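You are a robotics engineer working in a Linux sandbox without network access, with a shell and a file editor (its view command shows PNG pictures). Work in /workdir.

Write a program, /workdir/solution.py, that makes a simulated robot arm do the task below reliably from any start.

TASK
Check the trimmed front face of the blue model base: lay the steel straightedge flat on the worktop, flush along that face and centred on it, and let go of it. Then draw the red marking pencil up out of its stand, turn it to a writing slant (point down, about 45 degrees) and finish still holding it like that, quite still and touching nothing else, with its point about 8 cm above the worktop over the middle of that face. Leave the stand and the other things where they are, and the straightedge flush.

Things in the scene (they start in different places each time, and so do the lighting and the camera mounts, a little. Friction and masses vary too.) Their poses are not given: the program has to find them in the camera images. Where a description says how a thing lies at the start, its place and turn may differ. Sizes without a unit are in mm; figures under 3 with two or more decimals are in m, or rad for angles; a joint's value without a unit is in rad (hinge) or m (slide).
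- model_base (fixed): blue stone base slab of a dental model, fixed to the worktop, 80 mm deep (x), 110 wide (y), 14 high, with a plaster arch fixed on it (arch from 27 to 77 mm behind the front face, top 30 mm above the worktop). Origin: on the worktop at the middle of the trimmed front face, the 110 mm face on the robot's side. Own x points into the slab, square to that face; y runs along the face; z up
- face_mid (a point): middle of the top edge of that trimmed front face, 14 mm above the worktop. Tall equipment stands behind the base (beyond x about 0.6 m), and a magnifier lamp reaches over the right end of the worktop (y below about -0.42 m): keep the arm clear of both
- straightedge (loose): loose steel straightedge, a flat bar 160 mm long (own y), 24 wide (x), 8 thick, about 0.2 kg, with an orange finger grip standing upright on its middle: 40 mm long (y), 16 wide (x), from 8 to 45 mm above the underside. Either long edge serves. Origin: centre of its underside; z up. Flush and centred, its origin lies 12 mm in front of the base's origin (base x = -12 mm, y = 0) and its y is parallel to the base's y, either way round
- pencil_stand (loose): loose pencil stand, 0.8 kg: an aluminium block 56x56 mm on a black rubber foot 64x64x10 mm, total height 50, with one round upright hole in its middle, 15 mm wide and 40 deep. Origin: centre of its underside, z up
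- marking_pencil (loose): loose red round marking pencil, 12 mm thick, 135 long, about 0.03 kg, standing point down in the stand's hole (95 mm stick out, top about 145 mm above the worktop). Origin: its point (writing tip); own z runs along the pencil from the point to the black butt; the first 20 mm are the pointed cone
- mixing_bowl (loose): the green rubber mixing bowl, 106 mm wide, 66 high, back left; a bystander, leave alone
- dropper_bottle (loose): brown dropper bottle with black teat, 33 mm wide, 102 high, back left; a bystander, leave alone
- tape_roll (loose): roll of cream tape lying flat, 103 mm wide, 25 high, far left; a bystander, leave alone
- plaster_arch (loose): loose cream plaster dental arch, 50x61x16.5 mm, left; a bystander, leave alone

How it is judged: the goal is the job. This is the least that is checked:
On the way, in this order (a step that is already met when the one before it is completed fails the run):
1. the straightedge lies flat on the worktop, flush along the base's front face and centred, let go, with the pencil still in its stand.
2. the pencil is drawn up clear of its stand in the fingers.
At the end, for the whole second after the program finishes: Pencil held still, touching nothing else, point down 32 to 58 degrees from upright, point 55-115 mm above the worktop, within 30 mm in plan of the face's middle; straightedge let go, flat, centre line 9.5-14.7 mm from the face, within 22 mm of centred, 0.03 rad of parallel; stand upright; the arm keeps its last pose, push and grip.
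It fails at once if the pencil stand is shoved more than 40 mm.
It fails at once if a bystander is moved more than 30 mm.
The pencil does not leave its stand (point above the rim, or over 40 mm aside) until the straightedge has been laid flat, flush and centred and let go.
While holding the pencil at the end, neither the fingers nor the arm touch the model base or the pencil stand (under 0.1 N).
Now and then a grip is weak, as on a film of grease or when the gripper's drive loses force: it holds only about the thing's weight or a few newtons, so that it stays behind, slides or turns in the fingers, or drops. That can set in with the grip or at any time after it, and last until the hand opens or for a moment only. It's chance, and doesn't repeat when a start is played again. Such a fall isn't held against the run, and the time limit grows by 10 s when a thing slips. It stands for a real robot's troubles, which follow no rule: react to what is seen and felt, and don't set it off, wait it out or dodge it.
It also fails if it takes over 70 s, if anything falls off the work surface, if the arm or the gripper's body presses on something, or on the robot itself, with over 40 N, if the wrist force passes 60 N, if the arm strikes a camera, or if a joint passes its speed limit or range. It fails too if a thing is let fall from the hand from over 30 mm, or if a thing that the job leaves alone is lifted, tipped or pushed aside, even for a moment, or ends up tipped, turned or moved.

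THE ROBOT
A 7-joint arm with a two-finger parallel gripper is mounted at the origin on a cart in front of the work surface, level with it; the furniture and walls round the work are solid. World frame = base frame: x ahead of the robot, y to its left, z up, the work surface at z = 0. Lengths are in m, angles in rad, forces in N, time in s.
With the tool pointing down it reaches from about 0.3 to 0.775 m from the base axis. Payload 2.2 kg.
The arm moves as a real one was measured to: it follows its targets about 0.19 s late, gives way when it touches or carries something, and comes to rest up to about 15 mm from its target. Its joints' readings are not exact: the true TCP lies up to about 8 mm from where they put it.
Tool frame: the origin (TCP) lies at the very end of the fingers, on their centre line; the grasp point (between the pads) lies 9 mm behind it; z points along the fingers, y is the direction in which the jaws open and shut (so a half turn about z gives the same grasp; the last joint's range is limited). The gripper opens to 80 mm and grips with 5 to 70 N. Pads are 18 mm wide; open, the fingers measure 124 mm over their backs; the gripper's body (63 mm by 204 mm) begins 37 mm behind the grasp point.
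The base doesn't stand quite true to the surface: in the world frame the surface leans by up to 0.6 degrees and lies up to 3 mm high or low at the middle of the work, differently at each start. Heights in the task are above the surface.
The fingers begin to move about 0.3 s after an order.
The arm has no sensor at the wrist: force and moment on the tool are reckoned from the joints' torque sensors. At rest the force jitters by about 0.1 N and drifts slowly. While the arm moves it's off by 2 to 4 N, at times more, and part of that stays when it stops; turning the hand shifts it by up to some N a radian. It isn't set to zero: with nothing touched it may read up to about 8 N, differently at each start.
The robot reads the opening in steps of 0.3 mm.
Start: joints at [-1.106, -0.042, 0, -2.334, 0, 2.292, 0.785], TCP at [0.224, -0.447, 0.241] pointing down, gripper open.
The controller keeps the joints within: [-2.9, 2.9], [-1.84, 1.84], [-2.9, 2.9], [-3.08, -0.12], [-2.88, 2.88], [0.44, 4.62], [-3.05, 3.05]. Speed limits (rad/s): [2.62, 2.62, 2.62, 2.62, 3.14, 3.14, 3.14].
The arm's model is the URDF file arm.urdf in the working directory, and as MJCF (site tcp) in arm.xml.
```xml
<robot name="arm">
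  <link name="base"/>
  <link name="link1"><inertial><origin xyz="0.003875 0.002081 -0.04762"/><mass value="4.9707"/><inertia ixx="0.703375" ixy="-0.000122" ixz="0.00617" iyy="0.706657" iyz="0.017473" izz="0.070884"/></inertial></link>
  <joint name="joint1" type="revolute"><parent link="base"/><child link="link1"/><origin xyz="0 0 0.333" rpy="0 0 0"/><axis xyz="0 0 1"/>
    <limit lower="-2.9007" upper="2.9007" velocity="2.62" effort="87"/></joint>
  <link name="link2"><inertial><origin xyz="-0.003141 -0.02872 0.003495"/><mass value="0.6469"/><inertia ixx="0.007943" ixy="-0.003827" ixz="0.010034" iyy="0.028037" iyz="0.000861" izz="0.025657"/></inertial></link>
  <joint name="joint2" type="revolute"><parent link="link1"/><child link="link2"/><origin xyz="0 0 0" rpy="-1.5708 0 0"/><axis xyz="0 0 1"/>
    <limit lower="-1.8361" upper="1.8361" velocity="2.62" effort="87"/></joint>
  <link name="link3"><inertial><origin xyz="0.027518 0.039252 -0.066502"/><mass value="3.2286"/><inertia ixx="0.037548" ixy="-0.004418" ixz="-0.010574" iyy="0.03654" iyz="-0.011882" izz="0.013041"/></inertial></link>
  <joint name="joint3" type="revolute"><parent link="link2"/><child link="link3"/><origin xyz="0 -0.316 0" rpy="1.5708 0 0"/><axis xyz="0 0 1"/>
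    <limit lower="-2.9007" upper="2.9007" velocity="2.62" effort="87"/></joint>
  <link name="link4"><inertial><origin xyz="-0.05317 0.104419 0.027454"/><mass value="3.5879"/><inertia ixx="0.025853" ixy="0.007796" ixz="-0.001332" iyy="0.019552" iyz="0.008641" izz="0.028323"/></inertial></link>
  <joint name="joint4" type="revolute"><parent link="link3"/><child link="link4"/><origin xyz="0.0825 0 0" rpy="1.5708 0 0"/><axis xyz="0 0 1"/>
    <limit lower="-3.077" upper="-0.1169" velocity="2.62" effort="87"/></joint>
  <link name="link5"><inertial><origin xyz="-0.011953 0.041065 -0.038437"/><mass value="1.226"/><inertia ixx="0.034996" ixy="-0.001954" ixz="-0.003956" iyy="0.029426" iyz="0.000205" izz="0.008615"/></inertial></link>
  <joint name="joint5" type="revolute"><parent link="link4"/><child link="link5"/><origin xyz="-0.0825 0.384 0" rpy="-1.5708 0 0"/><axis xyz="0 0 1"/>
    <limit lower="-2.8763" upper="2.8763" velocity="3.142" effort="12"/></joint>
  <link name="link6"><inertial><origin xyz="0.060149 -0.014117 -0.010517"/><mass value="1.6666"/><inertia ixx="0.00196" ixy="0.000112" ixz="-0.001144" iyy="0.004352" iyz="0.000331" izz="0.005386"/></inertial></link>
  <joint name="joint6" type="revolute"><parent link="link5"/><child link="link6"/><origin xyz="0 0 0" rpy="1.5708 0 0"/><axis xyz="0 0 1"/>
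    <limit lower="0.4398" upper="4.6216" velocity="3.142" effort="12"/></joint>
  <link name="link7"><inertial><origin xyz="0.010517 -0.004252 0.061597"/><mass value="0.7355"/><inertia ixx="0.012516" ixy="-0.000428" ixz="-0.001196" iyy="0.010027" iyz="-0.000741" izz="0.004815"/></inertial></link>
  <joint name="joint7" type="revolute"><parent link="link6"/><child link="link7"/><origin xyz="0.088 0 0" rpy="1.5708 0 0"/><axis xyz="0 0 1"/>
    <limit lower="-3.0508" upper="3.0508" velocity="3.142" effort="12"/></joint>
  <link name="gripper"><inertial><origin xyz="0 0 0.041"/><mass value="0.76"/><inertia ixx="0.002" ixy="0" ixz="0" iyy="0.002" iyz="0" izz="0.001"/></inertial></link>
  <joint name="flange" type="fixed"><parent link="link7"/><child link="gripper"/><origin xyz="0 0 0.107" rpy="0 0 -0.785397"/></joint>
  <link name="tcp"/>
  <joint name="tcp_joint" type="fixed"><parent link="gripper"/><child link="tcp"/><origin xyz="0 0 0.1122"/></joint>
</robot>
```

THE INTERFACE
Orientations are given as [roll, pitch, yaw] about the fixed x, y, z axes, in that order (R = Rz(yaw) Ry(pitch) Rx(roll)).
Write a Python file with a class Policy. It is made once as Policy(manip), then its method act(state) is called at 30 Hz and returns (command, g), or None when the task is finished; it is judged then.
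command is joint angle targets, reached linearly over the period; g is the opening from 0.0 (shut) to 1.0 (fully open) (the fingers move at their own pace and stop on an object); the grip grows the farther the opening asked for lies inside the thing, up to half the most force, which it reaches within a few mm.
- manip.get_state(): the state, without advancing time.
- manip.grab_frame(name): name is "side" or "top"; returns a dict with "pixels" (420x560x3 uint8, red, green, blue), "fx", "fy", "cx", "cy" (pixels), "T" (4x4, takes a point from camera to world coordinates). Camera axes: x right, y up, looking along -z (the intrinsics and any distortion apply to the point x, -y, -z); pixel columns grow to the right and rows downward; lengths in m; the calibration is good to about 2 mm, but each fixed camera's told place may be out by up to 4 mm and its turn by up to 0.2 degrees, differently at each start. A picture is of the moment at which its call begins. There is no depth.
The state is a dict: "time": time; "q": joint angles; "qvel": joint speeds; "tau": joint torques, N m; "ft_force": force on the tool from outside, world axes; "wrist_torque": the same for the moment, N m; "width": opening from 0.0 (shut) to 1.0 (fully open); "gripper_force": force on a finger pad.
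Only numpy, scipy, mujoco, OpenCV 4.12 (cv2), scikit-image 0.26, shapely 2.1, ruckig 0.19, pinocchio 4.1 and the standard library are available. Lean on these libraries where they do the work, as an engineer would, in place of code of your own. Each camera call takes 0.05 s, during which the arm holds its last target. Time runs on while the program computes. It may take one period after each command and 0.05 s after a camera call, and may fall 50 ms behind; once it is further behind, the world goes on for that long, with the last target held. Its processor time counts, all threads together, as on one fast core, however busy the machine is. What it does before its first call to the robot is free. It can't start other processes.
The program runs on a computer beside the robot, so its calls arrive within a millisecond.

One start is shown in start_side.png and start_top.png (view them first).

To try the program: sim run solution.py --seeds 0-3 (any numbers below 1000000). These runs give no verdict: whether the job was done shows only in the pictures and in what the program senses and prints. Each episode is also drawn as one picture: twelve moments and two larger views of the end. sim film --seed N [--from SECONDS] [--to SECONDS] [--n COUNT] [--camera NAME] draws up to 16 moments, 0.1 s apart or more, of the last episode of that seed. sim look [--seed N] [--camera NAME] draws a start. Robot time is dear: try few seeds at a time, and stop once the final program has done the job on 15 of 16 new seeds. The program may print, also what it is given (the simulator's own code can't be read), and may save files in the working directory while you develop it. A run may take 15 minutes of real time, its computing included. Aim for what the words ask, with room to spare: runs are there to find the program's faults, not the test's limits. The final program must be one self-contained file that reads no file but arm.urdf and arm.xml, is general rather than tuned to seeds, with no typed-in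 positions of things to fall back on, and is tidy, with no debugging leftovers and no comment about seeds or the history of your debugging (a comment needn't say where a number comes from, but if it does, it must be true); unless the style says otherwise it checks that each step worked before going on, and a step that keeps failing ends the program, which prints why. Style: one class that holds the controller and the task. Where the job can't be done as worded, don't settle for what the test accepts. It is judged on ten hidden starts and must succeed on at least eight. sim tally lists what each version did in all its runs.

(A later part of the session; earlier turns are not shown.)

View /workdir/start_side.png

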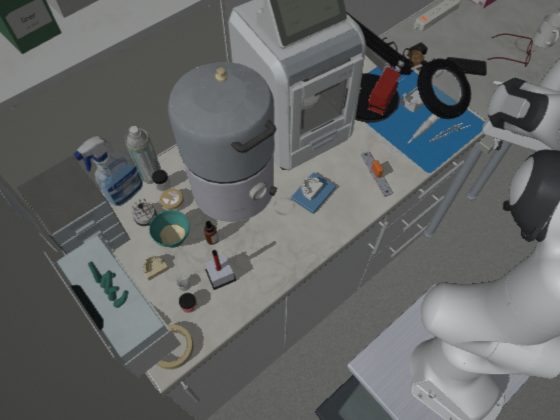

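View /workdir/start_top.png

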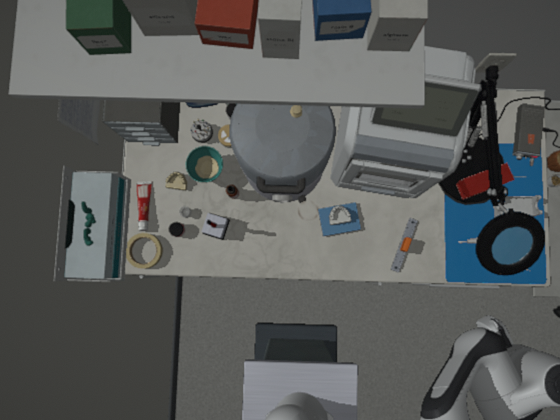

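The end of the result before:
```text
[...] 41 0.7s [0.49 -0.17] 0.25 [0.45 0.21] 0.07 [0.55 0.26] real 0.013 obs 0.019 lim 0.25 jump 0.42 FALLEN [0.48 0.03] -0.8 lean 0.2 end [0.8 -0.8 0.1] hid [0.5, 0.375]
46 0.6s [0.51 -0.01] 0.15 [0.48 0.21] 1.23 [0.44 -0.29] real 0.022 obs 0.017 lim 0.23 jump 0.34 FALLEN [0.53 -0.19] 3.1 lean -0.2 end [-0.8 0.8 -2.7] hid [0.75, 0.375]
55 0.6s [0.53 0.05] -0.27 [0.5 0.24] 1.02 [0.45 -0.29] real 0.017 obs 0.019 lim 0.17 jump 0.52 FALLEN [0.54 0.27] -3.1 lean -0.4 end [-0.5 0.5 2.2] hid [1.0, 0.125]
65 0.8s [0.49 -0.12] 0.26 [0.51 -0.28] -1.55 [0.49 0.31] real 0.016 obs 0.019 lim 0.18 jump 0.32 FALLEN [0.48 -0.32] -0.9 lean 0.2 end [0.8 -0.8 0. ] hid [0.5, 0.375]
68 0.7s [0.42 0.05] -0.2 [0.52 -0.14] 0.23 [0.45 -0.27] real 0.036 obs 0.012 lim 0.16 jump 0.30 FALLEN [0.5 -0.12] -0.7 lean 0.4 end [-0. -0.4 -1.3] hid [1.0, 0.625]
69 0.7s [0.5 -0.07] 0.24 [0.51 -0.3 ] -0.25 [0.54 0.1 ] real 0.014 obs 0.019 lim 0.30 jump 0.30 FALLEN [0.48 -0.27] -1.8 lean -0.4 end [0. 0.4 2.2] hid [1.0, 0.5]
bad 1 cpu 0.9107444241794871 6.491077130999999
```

```bash
cd /workdir && wc solution.py && sed -n 1,520p solution.py
```

```bash
cd /workdir && sed -n 520,1100p solution.py | head -c 29500
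```

```bash
cd /workdir && sim tally; cat ed.py hook.py inj.py
```

```text
 1090  6483 56747 solution.py
"""Lay the straightedge flush along the model base, then hold the pencil at a writing slant.

Things are located in the frame of the top camera, with z = 0 on the worktop.  The arm is tied
to that frame by seeing where the straightedge lies after the fingers have let go of it, and by
touching the straightedge and the face with the fingertips.

A hand pose is [x, y, z, a, b, yaw]: the grasp point, and a hand that points straight down,
is tilted by the rotation vector (a, b, 0) and is then turned about the vertical by yaw.
"""
from collections import deque
from itertools import product
from types import SimpleNamespace

import cv2
import mujoco
import numpy as np
import ruckig
import shapely
from scipy import ndimage
from scipy.optimize import least_squares

DT = 1 / 30
UP = np.array([0.0, 0.0, 1.0])

# Hand
STROKE = 0.080
PAD = 0.009                    # half the pad's width, and the grasp point's distance behind the TCP
MOMENT_ORIGIN = 0.210          # wrist_torque is taken about a point this far behind the grasp point

# Servo model, fitted to recorded motion: joint and flange impedance, friction, delay in periods
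JOINT_STIFFNESS = np.diag([50.0, 31, 50, 45, 40, 28, 11])
JOINT_DAMPING = np.diag([7.0, 7, 6.4, 9, 4.3, 2.4, 1.4])
FLANGE_STIFFNESS = np.diag([410.0] * 3 + [18.0] * 3)
FLANGE_DAMPING = np.diag([32.0] * 3 + [2.3] * 3)
FRICTION = np.array([1.0, 1.1, 0.85, 1.1, 0.93, 0.87, 0.36])
DELAY = 3
JOINT_SPEED = 1.7

# Outline of the fixed equipment, measured in the camera pictures, which the arm keeps out of
POT_CENTRE, POT_RADIUS = (0.723, 0.060), 0.125
HANDLE_X, HANDLE_Z, HANDLE_REACH = 0.580, 0.320, 0.060   # the pot's handle: front, underside, half width
FURNACE_X, FURNACE_SLOPE = 0.658, 0.13                   # the furnace's front is at x = X + SLOPE * y, for y < 0
RING_CENTRE, RING_RADIUS, RING_Z = (0.490, -0.512), 0.092, 0.120   # the lamp's head
BACK_X, FRONT_X, RIGHT_Y = 0.740, 0.390, -0.440          # clutter behind, and on the right end of the worktop
SEARCH_X, SEARCH_Y = (0.36, 0.74), (-0.41, 0.50)

# Motion
PARK = np.array([0.27, -0.27, 0.25, 0.0, 0.0, 0.0])   # hides nothing from the cameras
TRAVEL_Z = 0.200               # grasp point height at which the fingers clear the pencil
LOOSE_FIT, TIGHT_FIT = (0.015, 0.014), (0.005, 0.004)   # straightedge: slide to the face, gap to its neighbours
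PENCIL_OPENING = 0.040
DRAW = 0.085                   # lift that clears the stand even if the pencil has slid in the fingers
ROOM, NO_ROOM = 0.022, -0.012  # clearance of the arm's generous hull: ample, and hopeless

# Things
BASE_SIZE = (0.080, 0.110, 0.014)
BAR_HALF_WIDTH, BAR_HALF_LENGTH, BAR_THICKNESS, BAR_HOLES = 0.012, 0.080, 0.008, 0.068
GRIP_SIZE, GRIP_TOP = (0.016, 0.040), 0.045
STAND_FOOT, STAND_HEIGHT = 0.064, 0.050
HOLE_FLOOR, PIVOT_Z = 0.010, 0.040   # the pencil rocks in its hole about PIVOT_Z
PENCIL_LENGTH, PENCIL_WIDTH = 0.135, 0.012
PENCIL_CONE, PENCIL_MIDDLE, PENCIL_HOLD = 0.020, 0.073, 0.108   # from the point: red starts, its middle, the grasp
SLANT, POINT_HEIGHT = np.pi / 4, 0.080


def rotation(vector):
    return cv2.Rodrigues(np.asarray(vector, float))[0]


def hand_axes(pose):
    return rotation(pose[5] * UP) @ rotation([pose[3], pose[4], 0]) @ np.diag([1.0, -1, -1])


def moved(pose, offset):
    return pose + np.r_[offset, 0, 0, 0]


def waypoints(route):
    """Closely spaced poses along a route of straight lines."""
    poses = [route[0]]
    for start, end in zip(route, route[1:]):
        steps = int(np.ceil(np.linalg.norm((end - start) * [1, 1, 1, 0.2, 0.2, 0.12]) / 0.035))
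        poses += list(np.linspace(start, end, steps + 1)[1:])
    return poses


def half_turn_wrap(angle):
    return (angle + np.pi / 2) % np.pi - np.pi / 2


def placed(points, x, y, yaw):
    return np.asarray(points) @ rotation(yaw * UP).T + [x, y, 0]


def project(frame, points):
    """Pixel coordinates of world points."""
    local = (np.asarray(points) - frame["T"][:3, 3]) @ frame["T"][:3, :3]
    return np.stack([frame["cx"] - frame["fx"] * local[..., 0] / local[..., 2],
                     frame["cy"] + frame["fy"] * local[..., 1] / local[..., 2]], -1)


def along_ray(frame, point, z):
    """The point at height z that the camera sees in line with the given one."""
    eye = frame["T"][:3, 3]
    return eye + (point - eye) * np.asarray((z - eye[2]) / (point[2] - eye[2]))[..., None]


def sample(frame, image, points):
    """Values of an image where the camera sees the world points."""
    pixels = project(frame, points)
    return ndimage.map_coordinates(image, [pixels[..., 1], pixels[..., 0]], order=1)


def inside(outline, pixels):
    """How far, in pixels, each pixel lies inside the convex hull of the outline."""
    hull = outline[cv2.convexHull(outline.astype(np.float32), returnPoints=False)[:, 0]]
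    edges = np.roll(hull, -1, 0) - hull
    normals = edges[:, ::-1] * [-1, 1] / np.linalg.norm(edges, axis=1)[:, None]
    return (pixels @ normals.T - (hull * normals).sum(1)).min(1)


def fit_outline(frame, image, shape, guess, ignore=None):
    """Fit the silhouette of the convex solid shape(*parameters) to where the image is bright.

    Returns the parameters and the correlation between silhouette and image.
    """
    for band in (5.0, 2.5):
        outline = project(frame, shape(*guess))
        low = np.maximum(outline.min(0) - band, 0).astype(int)
        high = np.minimum(outline.max(0) + band + 1, image.shape[::-1]).astype(int)
        pixels = np.mgrid[low[0]:high[0], low[1]:high[1]].reshape(2, -1).T
        pixels = pixels[abs(inside(outline, pixels)) < band]
        if ignore is not None:
            pixels = pixels[inside(project(frame, ignore), pixels) < -1]
        values = image[pixels[:, 1], pixels[:, 0]].astype(float)
        values = (values - values.mean()) / (values.std() + 1e-9)

        def misfit(parameters):
            cover = np.tanh(inside(project(frame, shape(*parameters)), pixels) * 4 / band)
            return (cover - cover.mean()) / (cover.std() + 1e-9) - values

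        fit = least_squares(misfit, guess, x_scale=[0.002, 0.002, 0.03][:len(guess)], max_nfev=15)
        guess = fit.x
    return guess, 1 - np.mean(fit.fun ** 2) / 2


def blobs(frame, image, level, z):
    """Patches of the worktop plan, seen at height z, where the image exceeds the level."""
    step = 0.0015
    plan = np.stack(np.meshgrid(np.arange(*SEARCH_X, step), np.arange(*SEARCH_Y, step), [z]), -1)[:, :, 0]
    mask = (sample(frame, image, plan) > level).astype(np.uint8)
    found = []
    for contour in cv2.findContours(mask, cv2.RETR_EXTERNAL, cv2.CHAIN_APPROX_SIMPLE)[0]:
        points = plan[contour[:, 0, 1], contour[:, 0, 0], :2].astype(np.float32)
        centre, size, angle = cv2.minAreaRect(points)
        fill = cv2.contourArea(cv2.convexHull(points)) / (size[0] * size[1] + 1e-9)
        found.append(SimpleNamespace(centre=np.r_[centre, z], length=max(size), width=min(size), fill=fill,
                                     heading=np.radians(angle + 90 * (size[1] > size[0]))))
    return found


def box(x_range, y_range, z_range):
    return np.array(list(product(x_range, y_range, z_range)))


def footprint(points):
    return shapely.MultiPoint(points[:, :2]).convex_hull


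def ring(radius, z):
    angles = np.linspace(0, 2 * np.pi, 24, endpoint=False)
    return np.c_[radius * np.cos(angles), radius * np.sin(angles), np.full(24, z)]


def spheres(points, radius):
    return np.c_[points, np.full(len(points), radius)]


def corner_gap(first, second):
    """Signed distance to the region where both gaps are negative."""
    return np.hypot(np.maximum(first, 0), np.maximum(second, 0)) + np.minimum(np.maximum(first, second), 0)


def equipment_gap(x, y, z):
    return np.min([np.hypot(x - POT_CENTRE[0], y - POT_CENTRE[1]) - POT_RADIUS,
                   corner_gap(corner_gap(HANDLE_X - x, HANDLE_Z - z), abs(y - POT_CENTRE[1]) - HANDLE_REACH),
                   corner_gap(FURNACE_X + FURNACE_SLOPE * y - x, y),
                   corner_gap(np.hypot(x - RING_CENTRE[0], y - RING_CENTRE[1]) - RING_RADIUS, RING_Z - z),
                   corner_gap(FRONT_X - x, y - RIGHT_Y), BACK_X - x], axis=0)


class Policy:
    def __init__(self, manip):
        self.manip = manip
        self.model = mujoco.MjModel.from_xml_path("arm.xml")
        self.data = mujoco.MjData(self.model)
        self.shift = np.zeros(3)       # scene position of the hand minus its joint-reading position
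        self.integral = np.zeros(7)
        self.integrating = True
        self.opening = STROKE
        self.held_width = None         # width of the thing in the fingers
        self.let_go_at = None          # hand at the last orderly release of the straightedge
        self.ungauged = np.diag([1.0, 1, 0])   # projects on the directions in which self.shift is not yet measured
        self.pencil_touched = False
        self.misses = 0                # pinches that closed beside the pencil
        self.side_correction = np.zeros(3)
        self.forces = deque(maxlen=8)
        self.task = self.run()

    def act(self, state):
        self.state = state
        self.forces.append(np.r_[state["ft_force"], state["wrist_torque"]])
        try:
            next(self.task)
        except StopIteration:
            return None
        except RuntimeError as reason:
            print("Giving up:", reason)
            return None
        return self.servo(), float(np.clip(self.opening / STROKE, 0, 1))

    # ------------------------------------------------------------------ kinematics and control

    def forward(self, q):
        """Grasp point (by the joint readings) and hand axes."""
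        self.data.qpos[:] = q
        mujoco.mj_kinematics(self.model, self.data)
        mujoco.mj_comPos(self.model, self.data)
        axes = self.data.site_xmat[0].reshape(3, 3).copy()
        return self.data.site_xpos[0] - PAD * axes[:, 2], axes

    def jacobian(self, point):
        jacobian = np.zeros((6, 7))
        mujoco.mj_jac(self.model, self.data, jacobian[:3], jacobian[3:], point, self.model.nbody - 1)
        return jacobian

    def inverse(self, pose, q=None):
        """Joint angles for a pose, or None.  As the arm moves, joints 3 and 5 are eased towards zero."""
        if q is None:
            bearing = np.arctan2(pose[1], pose[0])
            q = np.array([bearing, 0.1, 0, -2.3, 0, 2.4, bearing - pose[5] + np.pi / 4])
        goal, goal_axes = pose[:3] - self.shift, hand_axes(pose)
        weights = np.array([0, 0, 1, 0, 0.4, 0, 0])
        for _ in range(30):
            point, axes = self.forward(q)
            error = np.r_[goal - point, cv2.Rodrigues(goal_axes @ axes.T)[0][:, 0]]
            left, gains, right = np.linalg.svd(self.jacobian(point))
            step = right[:6].T @ (left.T @ error * gains / (gains ** 2 + 1e-4))
            size = abs(step).max()
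            step -= right[6] * (right[6] @ (weights * q)) * min(1, 2 * size)
            q = q + step / max(1, size / 0.4)
            if size < 2e-4:
                break
        return q if abs(error).max() < 2e-3 else None

    def hand(self):
        """Measured grasp point in the scene, and hand axes."""
        point, axes = self.forward(self.state["q"])
        return point + self.shift, axes

    def restart_reference(self, pose):
        self.pose = pose
        self.reference = deque([self.inverse(pose, self.state["q"])] * DELAY, maxlen=DELAY)

    def servo(self):
        """Joint targets that make the soft, sticky arm follow self.pose."""
        target = self.inverse(self.pose, self.reference[-1])
        if target is None:
            target = self.reference[-1]
        step = target - self.reference[-1]
        target = self.reference[-1] + step / max(1, abs(step).max() / (JOINT_SPEED * DT))
        error = self.reference[0] - self.state["q"]
        self.reference.append(target)
        speed = (target - self.reference[-2]) / DT
        acceleration = (target - 2 * self.reference[-2] + self.reference[-3]) / DT ** 2
        self.forward(target)
        mujoco.mj_forward(self.model, self.data)
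        torque = np.zeros(7)
        mujoco.mj_mulM(self.model, self.data, torque, acceleration)
        flange = self.jacobian(self.data.xpos[-1])
        torque += (JOINT_DAMPING + flange.T @ FLANGE_DAMPING @ flange) @ speed
        torque += 0.85 * FRICTION * np.tanh(speed / 0.008 + error / 0.003)
        if self.integrating:
            self.integral = np.clip(self.integral + 2.5 * DT * np.clip(error, -0.006, 0.006), -0.04, 0.04)
        stiffness = JOINT_STIFFNESS + flange.T @ FLANGE_STIFFNESS @ flange
        command = target + 0.7 * np.clip(error, -0.03, 0.03) + self.integral + np.linalg.solve(stiffness, torque)
        return np.clip(command, self.model.jnt_range[:, 0] + 0.02, self.model.jnt_range[:, 1] - 0.02)

    def wrench(self, count=8):
        return np.mean(list(self.forces)[-count:], axis=0)

    def width(self):
        return self.state["width"] * STROKE

    def lost(self):
        return self.held_width is not None and self.width() < self.held_width - 0.004

    def wait(self, seconds):
        for _ in range(round(seconds / DT)):
            yield

    def settle(self, tolerance=0.001, patience=1.0):
        yield from self.wait(0.2)
        for _ in range(round(patience / DT)):
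            if np.linalg.norm(self.hand()[0] - self.pose[:3]) < tolerance:
                break
            yield

    def move(self, goal, speed=0.4, stop=None):
        """Move in a straight line.  Returns False if stop() cut the move short."""
        start, span = self.pose, goal - self.pose
        distance, turn = np.linalg.norm(span[:3]), np.linalg.norm(span[3:])
        if distance + turn < 1e-5:
            return True
        joints = [self.reference[-1]]
        for pose in waypoints([start, goal])[1:]:
            joints.append(self.inverse(pose, joints[-1]))
            if joints[-1] is None:
                raise RuntimeError("a pose is out of reach")
        swing = abs(np.diff(joints, axis=0)).max() * (len(joints) - 1)
        order, progress = ruckig.InputParameter(1), ruckig.OutputParameter(1)
        order.target_position = [1.0]
        order.max_velocity = [1 / max(distance / speed, turn / 1.4, 1.2 * swing / JOINT_SPEED)]
        order.max_acceleration = [1 / max(distance / 0.8, turn / 3.0, swing / 4.0)]
        order.max_jerk = [5 * order.max_acceleration[0]]
        timer, result = ruckig.Ruckig(1, DT), ruckig.Result.Working
        while result == ruckig.Result.Working:
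            if stop is not None and stop():
                return False
            result = timer.update(order, progress)
            progress.pass_to_input(order)
            self.pose = start + progress.new_position[0] * span
            yield
        return True

    def follow(self, route, speed=0.4):
        """Move through free space.  Returns False if the thing in the fingers is lost."""
        def struck():
            return np.linalg.norm(self.wrench(2)[:3] - self.forces[0][:3]) > 16

        for goal in route:
            start = self.pose
            if not (yield from self.move(goal, speed, struck)):
                yield from self.move(self.pose + 0.3 * (start - self.pose), 0.1)
                raise RuntimeError("the arm ran into something")
            if self.lost():
                return False
        return True

    def feel(self, offset, speed, force):
        """Move by the offset until the force resists it.  Returns whether that happened."""
        before, integral = self.wrench()[:3], self.integral
        direction = offset / np.linalg.norm(offset)
        if (yield from self.move(moved(self.pose, offset), speed,
                                 lambda: (before - self.wrench(2)[:3]) @ direction > force)):
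            return False
        self.integral = integral
        self.restart_reference(moved(self.pose, direction * ((self.hand()[0] - self.pose[:3]) @ direction)))
        return True

    def set_fingers(self, opening):
        """Order an opening and wait until the fingers have come to rest."""
        self.opening = opening
        yield from self.wait(0.45)
        widths = deque(maxlen=5)
        while len(widths) < 5 or np.ptp(widths) > 0.0005:
            widths.append(self.width())
            yield

    def grip(self, width):
        """Close on a thing, afresh if the grip feels weak.  Returns whether it is firmly held."""
        opening = self.opening
        for _ in range(2):
            self.integrating = False
            yield from self.set_fingers(0)
            self.integrating = True
            if abs(self.width() - width) > 0.003:
                return False
            if self.state["gripper_force"] > 15:
                self.held_width = width
                return True
            print("The grip is weak.")
            yield from self.set_fingers(opening)
        return False

    def release(self, opening):
        self.held_width = None
        yield from self.set_fingers(opening)
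        self.integrating = True

    def correct_shift(self, change):
        """Revise the hand's place in the scene without moving it."""
        self.shift = self.shift + change
        self.pose = moved(self.pose, change)

    def gauge(self, direction, error):
        """Take in a measurement of the hand's place along a direction, if it is believable."""
        if abs(error) < 0.014:
            self.correct_shift(error * direction)
            others = np.eye(3) - np.outer(direction, direction)
            self.ungauged = others @ self.ungauged @ others

    def is_gauged(self, direction):
        return np.linalg.norm(self.ungauged @ direction) < 0.3

    # ------------------------------------------------------------------------------- vision

    def look(self):
        self.top, self.side = self.picture("top"), self.picture("side")
        self.side["T"][:3, 3] += self.side_correction

    def picture(self, name):
        frame = dict(self.manip.grab_frame(name))
        red, green, blue = np.moveaxis(frame["pixels"].astype(np.float32), -1, 0)
        surround = cv2.morphologyEx(green, cv2.MORPH_CLOSE, np.ones((9, 9)))
        frame.update(T=np.array(frame["T"], float), r=red, g=green, b=blue, dark=1 - green / (surround + 1),
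                     red=np.clip(5 * (red - np.maximum(green, blue) - abs(green - blue)) / (green + 20), 0, 1))
        return frame

    def find_base(self):
        """Middle of the front face and the base's yaw; also aligns the side camera with the top one."""
        depth, length, height = BASE_SIZE
        slab = box((0, depth), (-length / 2, length / 2), (0, height))
        arch = box((0.025, 0.079), (-0.034, 0.034), (height, 0.032))
        top_blue, side_blue = ((f["b"] - f["r"]) / (f["b"] + f["r"] + 20) for f in (self.top, self.side))
        patches = [patch for level in (0.03, 0.06, 0.10, 0.14, 0.18) for patch in blobs(self.top, top_blue, level, height)
                   if abs(patch.length - length) < 0.012 and abs(patch.width - depth) < 0.012 and patch.fill > 0.9]
        if not patches:
            raise RuntimeError("the model base is not in sight")
        patch = min(patches, key=lambda p: abs(p.length - length) + abs(p.width - depth) - 0.1 * p.fill)
        yaw = half_turn_wrap(patch.heading - np.pi / 2)
        guess = np.r_[placed([-depth / 2, 0, 0], *patch.centre[:2], yaw)[:2], yaw]
        top, side = (fit_outline(frame, blue, lambda *pose: placed(slab, *pose), guess, placed(arch, *guess))[0]
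                     for frame, blue in ((self.top, top_blue), (self.side, side_blue)))
        if np.linalg.norm(top[:2] - side[:2]) > 0.025 or abs(top[2] - side[2]) > 0.05:
            raise RuntimeError("the cameras disagree about the model base")
        self.side_correction = np.r_[top[:2] - side[:2], 0]
        self.side["T"][:3, 3] += self.side_correction
        return np.r_[top[:2], 0], (top[2] + side[2]) / 2

    def fit_bar_holes(self, frame, centre, yaws):
        """Straightedge pose that puts its two dark holes on dark dots, and the fainter dot's contrast."""
        brightness = np.log(frame["g"] + 10)
        dots = cv2.GaussianBlur(brightness, (0, 0), 1.6) - cv2.GaussianBlur(brightness, (0, 0), 0.8)
        offsets = np.arange(-0.005, 0.0051, 0.001)
        poses = np.array(list(product(centre[0] + offsets, centre[1] + offsets, yaws)))
        spacing = np.array([0.98, 1.0, 1.02]) * BAR_HOLES

        def contrast(poses, half):
            middle = np.c_[poses[:, :2], np.full(len(poses), centre[2] + BAR_THICKNESS)]
            arm = half * np.c_[-np.sin(poses[:, 2]), np.cos(poses[:, 2]), np.zeros(len(poses))]
            return np.minimum(sample(frame, dots, middle + arm), sample(frame, dots, middle - arm))

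        scores = np.max([contrast(poses, half) for half in spacing], axis=0)
        best = poses[scores.argmax()]
        holes = placed([[0, side * BAR_HOLES, centre[2] + BAR_THICKNESS] for side in (1, -1)], *best)
        patch = box(np.arange(-0.005, 0.0051, 0.0005), np.arange(-0.005, 0.0051, 0.0005), [0])
        for _ in range(3):
            weights = sample(frame, dots, holes[:, None] + patch)
            weights = np.maximum(weights - 0.3 * weights.max(1, keepdims=True), 1e-9)
            holes = holes + weights @ patch / weights.sum(1, keepdims=True)
        along = holes[0] - holes[1]
        return np.r_[holes.mean(0)[:2], centre[2]], np.arctan2(-along[0], along[1]), scores.max()

    def find_bar(self):
        """Origin and yaw of the straightedge, found by its orange grip and the holes near its ends."""
        orange = np.minimum(self.top["r"] - self.top["g"], 1.5 * (self.top["g"] - self.top["b"]))
        found = []
        for patch in (patch for level in (20, 35) for patch in blobs(self.top, orange, level, GRIP_TOP)):
            if not (0.030 < patch.length < 0.058 and 0.009 < patch.width < 0.032):
                continue
            yaws = patch.heading - np.pi / 2 + np.arange(-0.3, 0.3, 0.012)
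            centre, yaw, contrast = self.fit_bar_holes(self.top, patch.centre * [1, 1, 0], yaws)
            side_yaw = self.fit_bar_holes(self.side, centre, yaw + np.arange(-0.036, 0.04, 0.012))[1]
            if abs(half_turn_wrap(side_yaw - yaw)) < 0.02:
                yaw += half_turn_wrap(side_yaw - yaw) / 2
            found.append((contrast, centre, half_turn_wrap(yaw)))
        if not found or max(f[0] for f in found) < 0.03:
            raise RuntimeError("the straightedge is not in sight, or does not lie grip up")
        return max(found, key=lambda f: f[0])[1:]

    def find_stand(self):
        """Foot of the stand's axis, found by the pencil upright in it, and the stand's footprint."""
        places = box(np.arange(*SEARCH_X, 0.003), np.arange(*SEARCH_Y, 0.003), [0])
        heights = np.linspace(STAND_HEIGHT + 0.008, 0.125, 7)[:, None, None] * UP
        red = np.sort(sample(self.side, cv2.dilate(self.side["red"], np.ones((3, 3))), places + heights), 0)[1]
        dark = self.top["dark"]
        score = red * sample(self.top, dark, places + heights + 0.008 * UP).min(0)
        if score.max() < 0.35:
            raise RuntimeError("the pencil is not in sight in its stand")
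        place = places[score.argmax()]
        shaft = np.r_[ring(PENCIL_WIDTH / 2, STAND_HEIGHT), ring(PENCIL_WIDTH / 2, HOLE_FLOOR + PENCIL_LENGTH)]
        darkest = sample(self.top, dark, place + heights).max()
        fit, _ = fit_outline(self.top, np.clip(dark / darkest, 0.55, 0.9), lambda x, y: shaft + [x, y, 0], place[:2])
        foot = box((-STAND_FOOT / 2, STAND_FOOT / 2), (-STAND_FOOT / 2, STAND_FOOT / 2), [0.006])
        rim = np.linspace(foot[[0, 1, 3, 2]], foot[[1, 3, 2, 0]], 12).reshape(-1, 3) * [0.96, 0.96, 1]
        yaw = max(np.arange(0, np.pi / 2, 0.02), key=lambda yaw: sum(
            sample(frame, frame["dark"], placed(rim, *fit, yaw)).sum() for frame in (self.top, self.side)))
        return np.r_[fit, 0], footprint(placed(foot, *fit, yaw))

    def pencil_red(self, frame):
        """The picture's redness, without the straightedge's grip, whose shaded sides look red too."""
        x, y = np.array(GRIP_SIZE) / 2 + 0.002
        grip = placed(box((-x, x), (-y, y), (BAR_THICKNESS, GRIP_TOP + 0.002)), *self.bar[0][:2], self.bar[1])
        return cv2.fillConvexPoly(frame["red"].copy(), cv2.convexHull(project(frame, grip).round().astype(np.int32)), 0)

    def redness(self, points):
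        """How surely each camera sees the pencil at the points, from 0 to 1."""
        return np.array([sample(frame, cv2.GaussianBlur(self.pencil_red(frame), (0, 0), 0.8), points)
                         for frame in (self.top, self.side)])

    def pencil_covers_bar(self):
        top = box(np.linspace(-0.015, 0.015, 11), np.linspace(-0.09, 0.09, 61), [BAR_THICKNESS + PENCIL_WIDTH / 2])
        return self.redness(placed(top, *self.bar[0][:2], self.bar[1]))[0].max() > 0.6

    def sight_stand(self):
        """Apparent lean of the pencil in the hole, and how strongly the side camera sees it."""
        leans = np.arange(-0.18, 0.181, 0.01)
        axes = box(leans, leans, [1])
        top, side = self.redness(self.stand + PIVOT_Z * UP + np.linspace(0.02, 0.08, 10)[:, None, None] * axes).mean(1)
```

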